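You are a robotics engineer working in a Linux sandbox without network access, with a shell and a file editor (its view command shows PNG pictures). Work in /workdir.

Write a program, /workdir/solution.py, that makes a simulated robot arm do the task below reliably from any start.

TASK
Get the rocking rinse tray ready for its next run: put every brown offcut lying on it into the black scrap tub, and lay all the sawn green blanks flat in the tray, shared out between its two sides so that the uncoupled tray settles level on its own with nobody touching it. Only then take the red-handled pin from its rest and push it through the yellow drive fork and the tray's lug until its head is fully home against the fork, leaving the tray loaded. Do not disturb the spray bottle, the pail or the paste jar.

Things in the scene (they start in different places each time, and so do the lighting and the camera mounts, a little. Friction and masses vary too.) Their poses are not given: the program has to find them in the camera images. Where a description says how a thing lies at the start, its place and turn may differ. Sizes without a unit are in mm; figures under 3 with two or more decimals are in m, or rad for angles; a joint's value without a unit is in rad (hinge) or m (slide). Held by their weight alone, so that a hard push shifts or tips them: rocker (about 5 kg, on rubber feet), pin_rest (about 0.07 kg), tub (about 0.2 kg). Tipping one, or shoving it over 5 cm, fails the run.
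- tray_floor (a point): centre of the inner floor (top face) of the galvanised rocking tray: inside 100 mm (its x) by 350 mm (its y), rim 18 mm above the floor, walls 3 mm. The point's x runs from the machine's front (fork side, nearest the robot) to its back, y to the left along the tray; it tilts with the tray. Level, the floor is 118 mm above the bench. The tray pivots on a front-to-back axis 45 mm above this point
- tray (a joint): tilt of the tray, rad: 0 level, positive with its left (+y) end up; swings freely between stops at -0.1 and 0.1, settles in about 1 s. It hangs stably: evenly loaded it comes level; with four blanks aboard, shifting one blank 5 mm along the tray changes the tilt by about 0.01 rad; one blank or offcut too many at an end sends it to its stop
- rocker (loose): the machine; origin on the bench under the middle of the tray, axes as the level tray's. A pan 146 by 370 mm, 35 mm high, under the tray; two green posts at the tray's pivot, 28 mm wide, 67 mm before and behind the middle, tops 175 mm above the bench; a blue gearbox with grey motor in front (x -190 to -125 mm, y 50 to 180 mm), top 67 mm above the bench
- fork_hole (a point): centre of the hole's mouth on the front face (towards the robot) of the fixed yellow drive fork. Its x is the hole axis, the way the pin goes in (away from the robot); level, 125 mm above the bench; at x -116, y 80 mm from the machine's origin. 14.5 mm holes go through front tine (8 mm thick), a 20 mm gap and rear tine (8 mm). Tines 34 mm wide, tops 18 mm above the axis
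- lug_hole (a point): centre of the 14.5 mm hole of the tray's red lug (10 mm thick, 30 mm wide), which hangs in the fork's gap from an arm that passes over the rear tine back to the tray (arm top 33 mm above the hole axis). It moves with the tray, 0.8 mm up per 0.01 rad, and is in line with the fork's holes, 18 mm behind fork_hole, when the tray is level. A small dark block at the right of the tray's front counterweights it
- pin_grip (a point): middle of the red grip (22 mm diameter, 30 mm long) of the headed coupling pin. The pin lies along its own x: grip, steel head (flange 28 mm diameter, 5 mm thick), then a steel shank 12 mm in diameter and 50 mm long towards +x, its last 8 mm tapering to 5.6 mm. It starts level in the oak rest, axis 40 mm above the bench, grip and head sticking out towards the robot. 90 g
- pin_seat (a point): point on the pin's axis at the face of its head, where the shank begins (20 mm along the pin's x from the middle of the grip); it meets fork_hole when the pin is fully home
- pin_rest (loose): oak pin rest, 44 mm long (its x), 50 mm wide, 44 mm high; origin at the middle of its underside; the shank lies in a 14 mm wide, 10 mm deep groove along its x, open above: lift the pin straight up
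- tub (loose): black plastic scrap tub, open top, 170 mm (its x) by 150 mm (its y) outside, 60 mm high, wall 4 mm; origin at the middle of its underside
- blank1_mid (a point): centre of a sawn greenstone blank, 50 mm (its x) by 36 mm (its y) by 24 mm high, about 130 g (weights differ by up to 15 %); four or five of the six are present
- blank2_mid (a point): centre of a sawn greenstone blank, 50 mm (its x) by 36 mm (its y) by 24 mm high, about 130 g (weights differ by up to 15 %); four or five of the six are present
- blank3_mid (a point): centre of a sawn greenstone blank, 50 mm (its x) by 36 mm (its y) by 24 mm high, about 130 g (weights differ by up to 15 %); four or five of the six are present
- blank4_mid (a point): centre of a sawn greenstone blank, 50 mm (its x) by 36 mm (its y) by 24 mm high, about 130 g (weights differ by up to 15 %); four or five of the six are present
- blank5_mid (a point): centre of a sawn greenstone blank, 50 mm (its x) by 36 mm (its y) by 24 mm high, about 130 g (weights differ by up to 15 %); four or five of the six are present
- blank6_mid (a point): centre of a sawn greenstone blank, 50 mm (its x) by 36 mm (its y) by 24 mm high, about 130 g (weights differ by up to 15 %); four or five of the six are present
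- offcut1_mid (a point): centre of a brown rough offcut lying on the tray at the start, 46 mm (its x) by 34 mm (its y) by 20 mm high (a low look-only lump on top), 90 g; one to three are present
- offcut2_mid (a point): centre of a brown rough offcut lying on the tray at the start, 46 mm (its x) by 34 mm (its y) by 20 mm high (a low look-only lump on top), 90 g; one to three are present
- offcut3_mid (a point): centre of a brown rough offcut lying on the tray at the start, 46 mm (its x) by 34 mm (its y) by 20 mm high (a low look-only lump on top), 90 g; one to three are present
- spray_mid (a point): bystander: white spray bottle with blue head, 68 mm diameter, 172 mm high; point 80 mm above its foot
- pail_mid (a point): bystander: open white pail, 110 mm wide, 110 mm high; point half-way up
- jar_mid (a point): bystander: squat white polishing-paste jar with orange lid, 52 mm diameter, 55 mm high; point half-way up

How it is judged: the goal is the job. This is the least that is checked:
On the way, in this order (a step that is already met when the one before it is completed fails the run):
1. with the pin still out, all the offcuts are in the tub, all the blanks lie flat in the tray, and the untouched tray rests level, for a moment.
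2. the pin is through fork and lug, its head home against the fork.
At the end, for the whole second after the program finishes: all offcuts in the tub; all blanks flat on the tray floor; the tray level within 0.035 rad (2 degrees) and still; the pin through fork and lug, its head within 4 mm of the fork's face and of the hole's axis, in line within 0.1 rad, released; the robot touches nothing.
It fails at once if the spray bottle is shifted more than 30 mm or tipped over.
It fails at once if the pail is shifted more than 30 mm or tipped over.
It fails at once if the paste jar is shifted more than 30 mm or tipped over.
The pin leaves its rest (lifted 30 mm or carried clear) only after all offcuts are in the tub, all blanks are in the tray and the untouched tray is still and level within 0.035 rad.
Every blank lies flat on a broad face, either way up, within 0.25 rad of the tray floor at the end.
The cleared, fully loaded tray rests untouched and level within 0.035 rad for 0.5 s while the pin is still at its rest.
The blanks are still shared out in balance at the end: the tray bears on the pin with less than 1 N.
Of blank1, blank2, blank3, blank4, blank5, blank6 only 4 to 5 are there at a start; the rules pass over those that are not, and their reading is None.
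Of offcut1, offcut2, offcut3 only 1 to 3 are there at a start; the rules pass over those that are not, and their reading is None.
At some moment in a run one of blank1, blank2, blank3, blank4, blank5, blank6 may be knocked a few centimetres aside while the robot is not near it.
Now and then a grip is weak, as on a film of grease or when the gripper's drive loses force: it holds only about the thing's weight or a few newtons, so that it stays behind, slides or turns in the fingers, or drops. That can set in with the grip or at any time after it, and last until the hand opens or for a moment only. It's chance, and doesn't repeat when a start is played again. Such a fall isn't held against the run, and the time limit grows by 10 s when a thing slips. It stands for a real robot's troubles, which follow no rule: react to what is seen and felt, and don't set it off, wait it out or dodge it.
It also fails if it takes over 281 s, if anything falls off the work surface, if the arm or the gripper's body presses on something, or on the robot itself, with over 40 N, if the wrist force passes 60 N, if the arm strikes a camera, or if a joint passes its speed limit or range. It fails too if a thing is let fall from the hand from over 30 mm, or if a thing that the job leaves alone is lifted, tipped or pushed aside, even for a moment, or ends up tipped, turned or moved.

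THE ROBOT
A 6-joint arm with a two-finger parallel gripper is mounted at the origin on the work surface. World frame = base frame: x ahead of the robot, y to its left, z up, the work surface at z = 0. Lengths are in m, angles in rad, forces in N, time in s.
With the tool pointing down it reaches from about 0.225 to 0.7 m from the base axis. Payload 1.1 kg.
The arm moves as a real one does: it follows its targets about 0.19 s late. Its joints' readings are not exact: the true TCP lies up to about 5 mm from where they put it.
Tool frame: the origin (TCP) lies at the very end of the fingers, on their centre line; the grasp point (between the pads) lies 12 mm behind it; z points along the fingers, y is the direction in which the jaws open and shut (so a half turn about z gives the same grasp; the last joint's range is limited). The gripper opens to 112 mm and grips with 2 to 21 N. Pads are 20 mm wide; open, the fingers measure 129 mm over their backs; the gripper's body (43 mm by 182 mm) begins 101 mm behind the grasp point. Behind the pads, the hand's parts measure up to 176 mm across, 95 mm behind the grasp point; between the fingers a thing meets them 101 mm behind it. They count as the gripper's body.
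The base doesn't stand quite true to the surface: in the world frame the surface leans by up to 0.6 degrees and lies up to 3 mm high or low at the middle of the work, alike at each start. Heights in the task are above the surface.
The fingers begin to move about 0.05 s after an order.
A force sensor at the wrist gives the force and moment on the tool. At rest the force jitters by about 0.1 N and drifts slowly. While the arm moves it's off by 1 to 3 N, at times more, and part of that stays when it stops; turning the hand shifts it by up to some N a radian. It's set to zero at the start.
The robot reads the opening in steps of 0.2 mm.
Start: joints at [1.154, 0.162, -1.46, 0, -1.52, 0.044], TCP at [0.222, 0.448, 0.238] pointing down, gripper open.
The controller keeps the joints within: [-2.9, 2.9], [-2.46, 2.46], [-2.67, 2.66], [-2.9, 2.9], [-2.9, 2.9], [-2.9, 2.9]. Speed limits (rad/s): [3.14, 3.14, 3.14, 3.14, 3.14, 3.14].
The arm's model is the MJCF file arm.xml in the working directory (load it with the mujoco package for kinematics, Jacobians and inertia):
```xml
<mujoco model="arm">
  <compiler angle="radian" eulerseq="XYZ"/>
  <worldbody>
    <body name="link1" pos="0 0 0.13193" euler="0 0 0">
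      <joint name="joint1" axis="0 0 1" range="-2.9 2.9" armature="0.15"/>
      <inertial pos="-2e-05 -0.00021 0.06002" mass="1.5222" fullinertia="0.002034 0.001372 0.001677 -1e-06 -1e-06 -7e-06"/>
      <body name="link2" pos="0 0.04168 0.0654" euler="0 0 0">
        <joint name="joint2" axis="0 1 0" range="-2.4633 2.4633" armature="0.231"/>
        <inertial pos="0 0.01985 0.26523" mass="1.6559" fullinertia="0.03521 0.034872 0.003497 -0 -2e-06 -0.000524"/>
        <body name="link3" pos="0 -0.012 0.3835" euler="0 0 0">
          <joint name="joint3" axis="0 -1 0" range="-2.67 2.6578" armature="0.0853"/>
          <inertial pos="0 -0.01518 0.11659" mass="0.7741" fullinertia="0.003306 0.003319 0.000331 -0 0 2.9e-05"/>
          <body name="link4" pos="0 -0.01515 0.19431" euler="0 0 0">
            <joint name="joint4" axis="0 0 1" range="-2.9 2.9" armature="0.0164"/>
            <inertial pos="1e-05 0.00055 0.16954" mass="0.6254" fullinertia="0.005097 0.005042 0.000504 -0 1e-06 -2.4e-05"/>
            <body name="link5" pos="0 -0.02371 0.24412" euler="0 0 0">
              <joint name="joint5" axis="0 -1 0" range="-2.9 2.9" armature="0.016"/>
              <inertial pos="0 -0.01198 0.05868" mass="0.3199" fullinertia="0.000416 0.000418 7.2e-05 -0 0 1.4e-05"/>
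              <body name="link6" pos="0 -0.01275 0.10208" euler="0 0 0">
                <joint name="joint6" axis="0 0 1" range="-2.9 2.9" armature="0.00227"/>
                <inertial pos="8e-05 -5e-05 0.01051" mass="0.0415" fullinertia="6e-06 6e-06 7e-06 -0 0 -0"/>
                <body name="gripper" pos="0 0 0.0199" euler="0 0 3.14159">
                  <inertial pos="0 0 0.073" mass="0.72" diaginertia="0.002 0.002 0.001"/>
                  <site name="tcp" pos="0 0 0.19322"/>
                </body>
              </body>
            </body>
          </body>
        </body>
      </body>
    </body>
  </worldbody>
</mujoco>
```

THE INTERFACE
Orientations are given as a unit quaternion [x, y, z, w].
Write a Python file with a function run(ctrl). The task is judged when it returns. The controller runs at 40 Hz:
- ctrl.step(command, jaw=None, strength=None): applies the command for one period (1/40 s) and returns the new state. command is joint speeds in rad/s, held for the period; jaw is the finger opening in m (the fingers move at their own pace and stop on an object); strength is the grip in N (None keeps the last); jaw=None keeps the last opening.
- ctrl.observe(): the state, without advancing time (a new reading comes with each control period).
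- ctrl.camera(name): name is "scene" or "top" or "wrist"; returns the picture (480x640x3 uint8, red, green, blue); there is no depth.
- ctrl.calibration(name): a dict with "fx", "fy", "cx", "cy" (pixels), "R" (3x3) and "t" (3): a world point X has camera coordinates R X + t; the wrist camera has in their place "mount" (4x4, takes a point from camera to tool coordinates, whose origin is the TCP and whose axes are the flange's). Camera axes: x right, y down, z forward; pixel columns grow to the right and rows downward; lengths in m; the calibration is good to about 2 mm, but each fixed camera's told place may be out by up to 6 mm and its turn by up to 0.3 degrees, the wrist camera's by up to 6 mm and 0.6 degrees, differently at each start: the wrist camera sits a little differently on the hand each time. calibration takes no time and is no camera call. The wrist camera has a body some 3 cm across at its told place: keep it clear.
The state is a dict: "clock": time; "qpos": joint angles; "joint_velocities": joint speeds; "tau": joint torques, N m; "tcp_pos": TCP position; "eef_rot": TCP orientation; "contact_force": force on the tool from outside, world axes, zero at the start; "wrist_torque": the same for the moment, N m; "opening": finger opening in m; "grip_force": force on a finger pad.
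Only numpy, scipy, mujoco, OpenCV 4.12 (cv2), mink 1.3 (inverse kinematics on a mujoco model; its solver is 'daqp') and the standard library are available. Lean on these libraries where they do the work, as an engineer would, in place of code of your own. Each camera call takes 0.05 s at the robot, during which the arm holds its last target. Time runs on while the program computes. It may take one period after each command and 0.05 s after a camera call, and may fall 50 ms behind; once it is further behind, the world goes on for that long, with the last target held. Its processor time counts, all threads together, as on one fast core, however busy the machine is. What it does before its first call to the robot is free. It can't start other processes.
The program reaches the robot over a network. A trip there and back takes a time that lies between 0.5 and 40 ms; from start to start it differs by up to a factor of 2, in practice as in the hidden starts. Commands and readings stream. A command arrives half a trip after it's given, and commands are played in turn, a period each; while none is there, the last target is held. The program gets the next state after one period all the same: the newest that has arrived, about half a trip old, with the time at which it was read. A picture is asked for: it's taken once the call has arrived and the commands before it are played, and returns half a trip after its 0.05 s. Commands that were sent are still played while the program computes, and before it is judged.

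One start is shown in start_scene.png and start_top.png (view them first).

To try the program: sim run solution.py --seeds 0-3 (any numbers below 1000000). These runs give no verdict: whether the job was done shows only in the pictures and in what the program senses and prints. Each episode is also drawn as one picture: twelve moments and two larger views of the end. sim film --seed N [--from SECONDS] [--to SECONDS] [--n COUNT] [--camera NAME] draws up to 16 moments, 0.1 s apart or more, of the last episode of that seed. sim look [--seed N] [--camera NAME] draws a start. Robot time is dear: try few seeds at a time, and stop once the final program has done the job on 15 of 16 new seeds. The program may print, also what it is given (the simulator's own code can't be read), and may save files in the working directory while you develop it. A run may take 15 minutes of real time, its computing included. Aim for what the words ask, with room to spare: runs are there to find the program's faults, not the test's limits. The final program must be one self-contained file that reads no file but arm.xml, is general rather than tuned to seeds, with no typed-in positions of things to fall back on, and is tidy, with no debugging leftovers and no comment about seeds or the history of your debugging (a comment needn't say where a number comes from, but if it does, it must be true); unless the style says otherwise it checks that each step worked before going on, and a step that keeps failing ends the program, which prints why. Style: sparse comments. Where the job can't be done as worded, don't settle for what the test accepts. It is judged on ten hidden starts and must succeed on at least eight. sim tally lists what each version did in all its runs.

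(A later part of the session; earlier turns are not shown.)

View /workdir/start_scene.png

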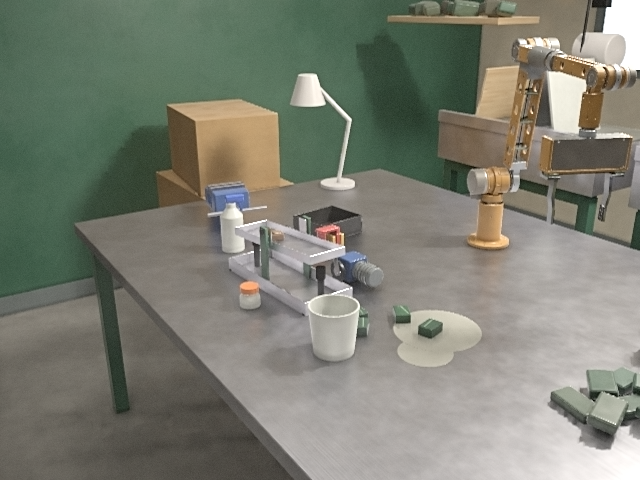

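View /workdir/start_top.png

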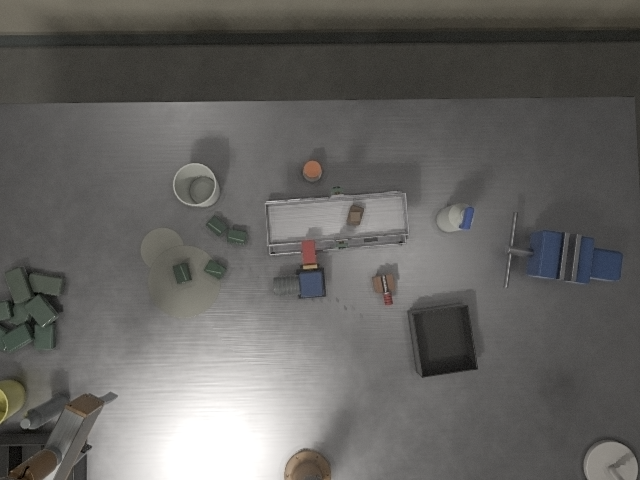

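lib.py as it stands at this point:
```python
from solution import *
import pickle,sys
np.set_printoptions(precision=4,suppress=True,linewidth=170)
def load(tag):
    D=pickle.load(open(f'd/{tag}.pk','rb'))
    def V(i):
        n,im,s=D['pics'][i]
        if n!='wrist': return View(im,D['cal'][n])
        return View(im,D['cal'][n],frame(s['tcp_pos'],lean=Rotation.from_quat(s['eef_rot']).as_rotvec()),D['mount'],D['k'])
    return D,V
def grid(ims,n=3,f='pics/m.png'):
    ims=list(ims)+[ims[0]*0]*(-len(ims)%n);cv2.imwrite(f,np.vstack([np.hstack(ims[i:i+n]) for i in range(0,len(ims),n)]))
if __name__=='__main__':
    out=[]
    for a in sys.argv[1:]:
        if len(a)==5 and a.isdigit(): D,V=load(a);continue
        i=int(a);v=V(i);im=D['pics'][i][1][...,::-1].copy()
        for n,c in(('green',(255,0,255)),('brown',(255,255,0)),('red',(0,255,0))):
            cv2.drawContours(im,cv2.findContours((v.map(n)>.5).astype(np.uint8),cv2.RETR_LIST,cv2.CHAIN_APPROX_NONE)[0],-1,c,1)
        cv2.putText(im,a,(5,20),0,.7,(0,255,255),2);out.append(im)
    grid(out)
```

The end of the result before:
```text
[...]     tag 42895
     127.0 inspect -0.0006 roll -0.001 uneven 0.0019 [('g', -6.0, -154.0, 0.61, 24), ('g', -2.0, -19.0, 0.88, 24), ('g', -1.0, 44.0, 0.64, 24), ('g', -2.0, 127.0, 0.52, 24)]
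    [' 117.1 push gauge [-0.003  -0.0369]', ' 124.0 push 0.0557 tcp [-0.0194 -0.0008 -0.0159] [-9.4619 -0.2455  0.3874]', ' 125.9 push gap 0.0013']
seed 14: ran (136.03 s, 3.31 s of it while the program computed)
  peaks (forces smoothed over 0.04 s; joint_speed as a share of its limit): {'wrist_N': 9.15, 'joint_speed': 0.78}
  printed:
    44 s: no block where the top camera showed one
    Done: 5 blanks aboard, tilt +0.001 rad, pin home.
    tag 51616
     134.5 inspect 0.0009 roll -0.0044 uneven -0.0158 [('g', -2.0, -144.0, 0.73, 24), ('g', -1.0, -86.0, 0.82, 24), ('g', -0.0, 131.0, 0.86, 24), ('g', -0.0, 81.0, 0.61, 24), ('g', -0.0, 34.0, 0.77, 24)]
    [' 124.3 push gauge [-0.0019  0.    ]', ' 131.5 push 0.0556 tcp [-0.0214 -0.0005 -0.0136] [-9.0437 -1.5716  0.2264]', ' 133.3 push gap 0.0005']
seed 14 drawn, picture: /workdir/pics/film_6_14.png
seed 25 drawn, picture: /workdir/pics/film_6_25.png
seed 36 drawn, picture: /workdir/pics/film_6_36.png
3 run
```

```bash
cd /workdir; grep -v '  tilt' d/42895.log; echo; grep -E 'calib|topshift|pick|MISH|halt|red|inspect' d/51616.log; echo; grep -E 'calib|topshift|halt|red|inspect' d/55180.log; python3 -c "
from lib import *
for t,T in (('42895',117.1),('55180',118.6)):
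  F=load(t)[0]['F'];m=(F[:,0]>T-.8)&(F[:,0]<T+.3);print(F[m][:,3]*1e3,F[m][:,6].round(1))
"
```

View /workdir/pics/film_6_36.png

```text
   0.0 count 4 M [ 0.6172 -0.0456  0.    ]
   9.4 calib [ 0.6146 -0.0392 -0.001 ] [ 0.      0.0008 -0.0279] cam [ 0.     -0.0031 -0.0025] [-0.0066  0.0003  0.0057] -0.0003 115.5
   9.4 topshift [-0.0023  0.0068] tub [ 0.508 -0.432 -0.001]
  10.5 inspect -0.0022 roll -0.0 uneven 0.0 [('b', -2.0, -79.0, 0.61, 20), ('b', -5.0, -7.0, 0.86, 20), ('b', -0.0, 77.0, 0.66, 46)]
  12.1   fit brown 2 [ 0.6106 -0.1147  0.1261] d [-0.0983  2.4233 -0.1517] [0.     0.     0.0022] 0.5893 pic 6
  14.1 pick (0.034, 0.052, 0.007) [ 0.6106 -0.1147  0.1481 -0.0893 -0.0022  0.0014  0.    ] 0.0339
  16.2   fit brown 1 [ 0.5086 -0.4331  0.0718] d [-0.0025  0.1103  0.5623] [-0. -0.  0.] 0.6964 pic 7
  18.3 put True [-0.0956 -0.3957  0.018 ]
  20.6 inspect -0.1025 roll -0.0 uneven 0.0 [('b', -5.0, -7.0, 0.88, 20), ('b', -1.0, 79.0, 0.43, 20)]
  22.0   fit brown 2 [ 0.6103 -0.0494  0.1266] d [-0.2592  0.4652 -0.4051] [-0.      0.     -0.0024] 0.7589 pic 9
  24.0 pick (0.034, 0.052, 0.007) [ 0.6103 -0.0497  0.1486 -0.2971 -0.1024  0.0051  0.    ] 0.0339
  26.4   fit brown 1 [ 0.458  -0.4288  0.069 ] d [-0.8729 -0.0996 -2.275 ] [ 0. -0.  0.] 0.5179 pic 10
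  28.4 put True [-0.1455 -0.3927  0.018 ]
  30.7 inspect -0.1034 roll -0.0 uneven 0.0 [('b', -1.0, 79.0, 0.43, 20)]
  32.2   fit brown 2 [0.617  0.0369 0.1189] d [ 1.0478  0.3879 -0.1688] [ 0.     -0.     -0.0082] 0.5536 pic 12
  34.2 pick (0.034, 0.052, 0.007) [ 0.617   0.0366  0.1409  0.1889 -0.1033  0.0049  0.    ] 0.0339
  36.8   fit brown 1 [ 0.5088 -0.4327  0.0913] d [-0.2394  0.0846  0.6885] [ 0. -0.  0.] 0.4643 pic 13
  38.9 put True [-0.0956 -0.3957  0.038 ]
  41.1 inspect -0.002 roll -0.0 uneven 0.0 []
  41.9 inspect 0.0002 roll -0.002 uneven 0.0 []
  45.6   fit green 2 [0.3608 0.4308 0.0039] d [-0.3542 -0.0054 -5.59  ] [-0.     0.    -0.006] 0.7589 pic 18
  47.7 pick (0.05, 0.068, 0.007) [0.3608 0.4308 0.0239 0.8119 0.     0.     0.    ] 0.0499
  51.0   fit green 1 [ 0.6135 -0.1343  0.1712] d [-0.624  -0.5103 -0.4999] [0. 0. 0.] 0.5536 pic 19
  53.1 put True [-0.     -0.0962  0.1202]
  55.4 inspect 0.101 roll -0.001 uneven 0.0 [('g', -1.0, -108.0, 0.46, 24)]
  58.9   fit green 2 [0.463  0.3066 0.0053] d [-0.0061 -0.4105 -4.4955] [0.     0.     0.0046] 0.8125 pic 23
  61.0 pick (0.036, 0.054, 0.007) [0.463  0.3066 0.0253 0.5352 0.     0.     0.    ] 0.0359
  62.9   fit green 1 [0.6163 0.066  0.1823] d [-1.5265  0.5811  0.111 ] [ 0.  0. -0.] 0.6786 pic 24
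  65.0 put True [-0.      0.1029  0.1312]
  66.3 inspect 0.0994 roll -0.001 uneven 0.0 [('g', -6.0, -154.0, 0.59, 24), ('g', 2.0, 101.0, 0.79, 36)]
  69.0   fit green 2 [0.6191 0.0652 0.146 ] d [-0.2046  0.2075 -0.3464] [0.    0.    0.001] 0.5357 pic 27
  71.0 pick (0.05, 0.068, 0.0068) [ 0.619   0.0639  0.1703  1.5469 -0.6722  0.0167  0.    ] 0.0498
  73.2   fit green 1 [0.6169 0.0822 0.187 ] d [-0.3574  0.5585 -1.963 ] [ 0.  0. -0.] 0.4643 pic 28
  75.3 put True [-0.      0.1203  0.1399]
  77.7 inspect 0.0651 roll -0.001 uneven -0.0003 [('g', -6.0, -154.0, 0.59, 24), ('g', -2.0, 126.0, 0.5, 24)]
  81.2   fit green 2 [0.5546 0.2944 0.0063] d [-0.1285  0.0991 -3.6092] [-0.      0.     -0.0051] 0.7589 pic 32
  83.3 pick (0.05, 0.068, 0.007) [0.5546 0.2944 0.0263 0.1495 0.     0.     0.    ] 0.0499
  85.9   fit green 1 [ 0.6155 -0.053   0.1791] d [-0.5671  0.0528 -0.4486] [-0.  0.  0.] 0.5 pic 33
  88.0 put True [-0.     -0.0146  0.1284]
  90.2 inspect 0.0927 roll -0.001 uneven -0.0003 [('g', -6.0, -154.0, 0.61, 24), ('g', -1.0, -18.0, 0.71, 24), ('g', -2.0, 126.0, 0.52, 24)]
  94.2   fit green 2 [0.523  0.2189 0.0108] d [ 0.1169 -0.1395  0.6331] [ 0.     -0.     -0.0067] 0.6518 pic 37
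  96.2 pick (0.05, 0.068, 0.007) [0.523  0.2189 0.0308 1.6535 0.     0.     0.    ] 0.0499
  98.0   fit green 1 [0.6162 0.0073 0.1787] d [-0.2507 -1.702  -2.7993] [ 0. -0.  0.] 0.3571 pic 38
 100.1 put True [-0.      0.0465  0.13  ]
 102.3 inspect 0.0056 roll -0.001 uneven -0.0012 [('g', -6.0, -154.0, 0.61, 24), ('g', -1.0, -19.0, 0.91, 24), ('g', -1.0, 44.0, 0.62, 24), ('g', -2.0, 127.0, 0.52, 24)]
 104.8   fit red 1 [ 0.55   -0.2756  0.0394] d [-0.4351  0.0221  0.1615] [-0.      0.     -0.0011] 0.9464 pic 43
 106.3   fit red 2 [ 0.5502 -0.2755  0.0384] d [ 0.169   0.0538 -0.9912] [ 0.     -0.     -0.0038] 0.8661 pic 44
 108.6   fit red 1 [ 0.5504 -0.2745  0.0381] d [ 0.448   0.8882 -0.    ] [ 0.     -0.3109 -0.    ] 0.6429 pic 46
 109.6   fit red 1 [ 0.5515 -0.2754  0.058 ] d [ 0.131  -0.0861 -0.    ] [-0.      0.0232 -0.    ] 0.6071 pic 47
 112.5   fit red 1 [0.4251 0.0453 0.1748] d [ 0.1341 -0.407  -0.    ] [-0.      0.1584 -0.    ] 0.6607 pic 48
 117.1   halt [-0.8606  0.0408 -0.1436]
 117.1 push gauge [-0.003  -0.0369]
 124.0 push 0.0557 tcp [-0.0194 -0.0008 -0.0159] [-9.4619 -0.2455  0.3874]
 124.1   halt [-9.6261  0.1512  0.5554]
 125.9 push gap 0.0013
 127.0 inspect -0.0006 roll -0.001 uneven 0.0019 [('g', -6.0, -154.0, 0.61, 24), ('g', -2.0, -19.0, 0.88, 24), ('g', -1.0, 44.0, 0.64, 24), ('g', -2.0, 127.0, 0.52, 24)]

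   9.3 calib [ 0.6153  0.0365 -0.0017] [ 0.0001 -0.0016  0.1104] cam [ 0.0028 -0.0025 -0.0002] [-0.0006  0.0021  0.0027] 0.0057 112.25
   9.3 topshift [-0.0024 -0.0016] tub [ 0.34   -0.264  -0.0022]
  10.3 inspect 0.0008 roll -0.0 uneven 0.0 [('b', 7.0, -101.0, 0.62, 20), ('b', 9.0, 3.0, 0.84, 20), ('b', 2.0, 84.0, 0.68, 20)]
  13.9 pick (0.046, 0.064, 0.007) [ 0.6327 -0.0586  0.1468  0.1552  0.0008  0.0001  0.    ] 0.0459
  20.1 inspect -0.104 roll -0.0 uneven 0.0 [('b', 9.0, 3.0, 0.82, 20), ('b', 2.0, 85.0, 0.64, 20)]
  23.6 pick (0.046, 0.064, 0.007) [ 0.6245  0.0369  0.1471  0.4372 -0.1034 -0.0109  0.    ] 0.0458
  30.1 inspect -0.1035 roll -0.0 uneven 0.0 [('b', 2.0, 85.0, 0.64, 20)]
  33.6 pick (0.046, 0.064, 0.007) [ 0.6088  0.117   0.1393 -0.0706 -0.103  -0.0109  0.    ] 0.0459
  40.6 inspect -0.003 roll -0.0 uneven 0.0 []
  41.3 inspect -0.0007 roll -0.003 uneven 0.0 []
  44.4 MISHAP no block where the top camera showed one
  47.5 inspect -0.0011 roll -0.003 uneven 0.0 []
  53.1 pick (0.05, 0.068, 0.007) [0.3372 0.3782 0.0257 0.9949 0.     0.     0.    ] 0.0499
  60.7 inspect 0.099 roll -0.0041 uneven 0.0 [('g', -2.0, -144.0, 0.8, 24)]
  66.6 pick (0.05, 0.068, 0.007) [0.4625 0.4267 0.032  1.9511 0.     0.     0.    ] 0.0499
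  72.9 inspect 0.0433 roll -0.0041 uneven -0.0053 [('g', -2.0, -144.0, 0.79, 24), ('g', 0.0, 131.0, 0.91, 24)]
  78.5 pick (0.05, 0.068, 0.007) [0.4212 0.2756 0.0301 1.5421 0.     0.     0.    ] 0.0499
  86.7 inspect 0.0994 roll -0.0044 uneven -0.0053 [('g', -2.0, -143.0, 0.86, 24), ('g', -1.0, -87.0, 0.84, 24), ('g', -0.0, 130.0, 0.88, 24)]
  92.0 pick (0.05, 0.068, 0.007) [ 0.5235  0.2788  0.0265 -0.0336 -0.0067 -0.1999  0.    ] 0.0499
  99.0 inspect 0.0716 roll -0.0044 uneven -0.0188 [('g', -1.0, -87.0, 0.84, 24), ('g', -2.0, -143.0, 0.77, 24), ('g', -0.0, 131.0, 0.86, 24), ('g', -0.0, 82.0, 0.7, 24)]
 104.8 pick (0.036, 0.054, 0.007) [0.5763 0.2839 0.0322 1.7529 0.     0.     0.    ] 0.0359
 110.8 inspect 0.0114 roll -0.0044 uneven -0.0211 [('g', -2.0, -144.0, 0.73, 24), ('g', -1.0, -86.0, 0.86, 24), ('g', 0.0, 131.0, 0.91, 24), ('g', -0.0, 34.0, 0.77, 24), ('g', -1.0, 80.0, 0.61, 24)]
 113.1   fit red 1 [ 0.4497 -0.1207  0.0385] d [-0.3712  0.0492 -0.1398] [0.     0.     0.0526] 0.9286 pic 46
 114.5   fit red 2 [ 0.4496 -0.121   0.0382] d [-0.0305 -0.3876 -0.2438] [-0.     -0.      0.0096] 0.6875 pic 47
 116.8   fit red 1 [ 0.4492 -0.1206  0.0377] d [ 0.3229  0.3871 -0.    ] [ 0.     -0.1061 -0.    ] 0.5536 pic 49
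 117.9   fit red 1 [ 0.451  -0.1209  0.0571] d [ 0.1358  0.0011 -0.    ] [-0.      0.0135 -0.    ] 0.4821 pic 50
 120.1   fit red 1 [0.4158 0.0939 0.1735] d [ 0.4561 -0.0449 -0.    ] [ 0.     -0.0618 -0.    ] 0.5 pic 51
 124.3   halt [-0.6369  0.0247  0.3393]
 131.6   halt [-9.4104 -1.6728  0.2022]
 134.5 inspect 0.0009 roll -0.0044 uneven -0.0158 [('g', -2.0, -144.0, 0.73, 24), ('g', -1.0, -86.0, 0.82, 24), ('g', -0.0, 131.0, 0.86, 24), ('g', -0.0, 81.0, 0.61, 24), ('g', -0.0, 34.0, 0.77, 24)]

   9.7 calib [ 0.6278 -0.0844 -0.0005] [-0.0001 -0.0068 -0.0366] cam [ 0.003   0.0036 -0.0012] [-0.0021 -0.0001  0.0059] 0.005 113.5
   9.7 topshift [0.0008 0.0044] tub [ 0.38  -0.48  -0.002]
  10.8 inspect 0.0194 roll -0.0 uneven 0.0 [('b', -9.0, -82.0, 0.5, 20), ('b', 9.0, -8.0, 0.88, 20), ('b', 2.0, 68.0, 0.64, 20)]
  21.2 inspect -0.094 roll -0.0 uneven 0.0 [('b', 10.0, -8.0, 0.84, 20), ('b', 2.0, 68.0, 0.62, 20)]
  31.5 inspect -0.0984 roll -0.0 uneven 0.0 [('b', 2.0, 68.0, 0.61, 20)]
  42.4 inspect -0.0002 roll -0.0 uneven 0.0 []
  43.1 inspect -0.0003 roll -0.0003 uneven 0.0 []
  57.2 inspect 0.1007 roll 0.0005 uneven 0.0 [('g', -2.0, -144.0, 0.91, 24)]
  70.0 inspect 0.0725 roll 0.0005 uneven -0.0186 [('g', -1.0, -144.0, 0.93, 24), ('g', 0.0, 131.0, 0.88, 24)]
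  81.9 inspect 0.1002 roll 0.0006 uneven -0.0186 [('g', -2.0, -144.0, 0.89, 24), ('g', -1.0, -83.0, 0.75, 24), ('g', -0.0, 131.0, 0.89, 24)]
  93.8 inspect 0.0585 roll 0.0006 uneven -0.0208 [('g', -1.0, -143.0, 0.88, 24), ('g', -1.0, -83.0, 0.71, 24), ('g', 0.0, 130.0, 0.82, 24), ('g', 0.0, 87.0, 0.66, 24)]
 104.5 inspect -0.0039 roll 0.0006 uneven -0.0124 [('g', -1.0, -143.0, 0.86, 24), ('g', -0.0, -86.0, 0.64, 24), ('g', 1.0, 28.0, 0.88, 24), ('g', 0.0, 130.0, 0.64, 24), ('g', 0.0, 85.0, 0.61, 24)]
 107.1   fit red 1 [ 0.3489 -0.238   0.0375] d [-0.7821  0.1518 -0.0406] [-0.     -0.      0.0161] 0.9464 pic 43
 108.8   fit red 2 [ 0.3488 -0.2383  0.0396] d [-0.2412 -0.2444  2.0889] [0.     0.     0.0025] 0.6875 pic 44
 111.1   fit red 1 [ 0.3477 -0.2387  0.0394] d [-1.0854 -0.0798 -0.    ] [ 0.     -0.3006 -0.    ] 0.4821 pic 46
 112.2   fit red 1 [ 0.3487 -0.2387  0.0585] d [ 0.2832 -0.0512 -0.    ] [-0.      0.0371 -0.    ] 0.4821 pic 47
 114.6   fit red 1 [0.4364 0.0014 0.1742] d [ 0.372   0.0266 -0.    ] [-0.      0.0593 -0.    ] 0.5179 pic 48
 118.6   halt [-1.096   0.2938  0.719 ]
 126.5   halt [-9.1908  0.6447  0.8474]
 129.4 inspect -0.0035 roll 0.0006 uneven -0.012 [('g', -1.0, -143.0, 0.84, 24), ('g', -1.0, -86.0, 0.62, 24), ('g', 1.0, 28.0, 0.88, 24), ('g', 0.0, 130.0, 0.62, 24), ('g', 0.0, 85.0, 0.62, 24)]
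[135.4802 135.2865 135.0736 134.8732 134.6296 134.4755 134.2918 134.0759 133.8652 133.6692 133.4859 133.2749 133.0621 132.8714 132.6588 132.4699 132.2577 132.0723
 131.8696 131.6375 131.4644 131.2746 131.1072 131.0138 130.874  130.7817 130.6918 130.5716 130.5188 130.5483 130.5674 130.5352 130.5662 130.5611 130.5932 130.5598
 130.5552 130.5188 130.4508 130.4733 130.4959 130.6971 130.9355 131.1871] [-0.8 -0.9 -1.  -0.7 -1.  -0.8 -0.9 -0.8 -0.9 -0.8 -0.7 -0.8 -0.9 -1.  -0.8 -0.8 -0.6 -0.9 -0.7 -0.7 -0.8 -0.7 -0.3 -0.  -0.1  0.1  0.2  0.2 -0.   0.1  0.1 -0.   0.3
  0.1  0.4  0.2  0.4  0.2  0.2  0.5  0.1  0.1 -0.1 -0.4]
[139.3862 139.201  139.0034 138.7734 138.5801 138.3933 138.1898 137.9928 137.7782 137.6059 137.3845 137.1594 136.9926 136.7815 136.5774 136.3863 136.186  135.9729
 135.7662 135.5578 135.388  135.2195 135.0844 134.9117 134.7712 134.6836 134.5092 134.4126 134.2458 134.2106 134.2522 134.2565 134.2321 134.2477 134.2383 134.2326
 134.271  134.2663 134.2874 134.2399 134.2102 134.2162 134.2466] [-0.9 -0.7 -1.  -0.8 -0.9 -1.  -0.8 -0.9 -0.8 -0.6 -0.5 -0.5 -0.5 -0.7 -0.7 -0.8 -0.7 -0.7 -0.5 -0.7 -0.6 -0.4 -0.3 -0.1  0.1  0.3  0.4  0.7  0.8  0.8  0.8  0.7  0.8
  0.6  0.7  0.5  0.6  0.8  1.   0.8  0.8  0.5  0.1]
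```

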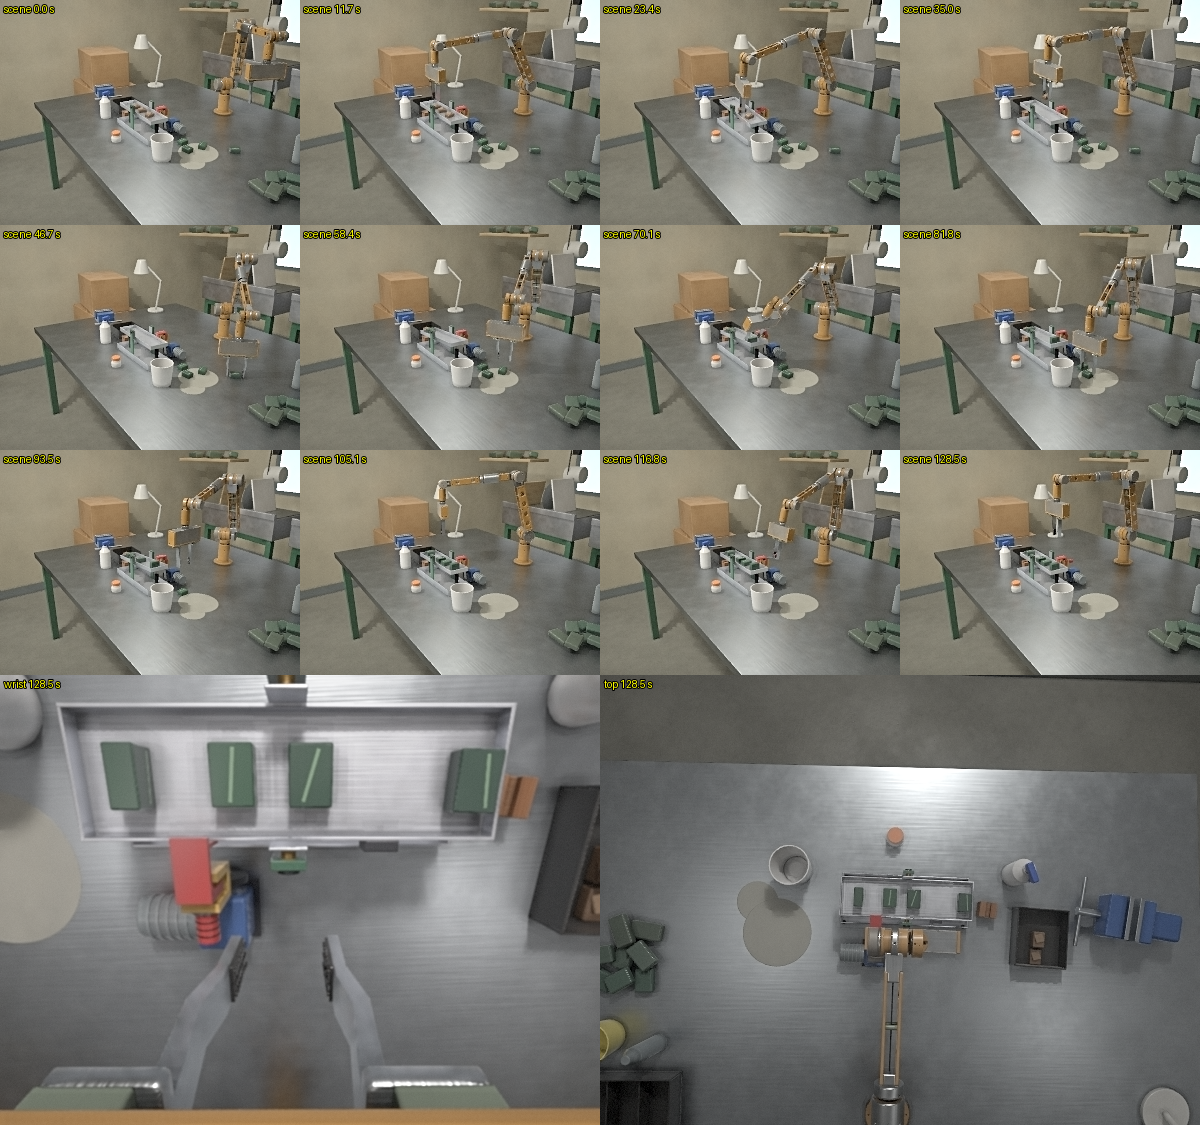

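```bash
cd /workdir; python3 lib.py 42895 20 25 39 11 46 48 51616 16 17 55180 39
```

View /workdir/pics/m.png

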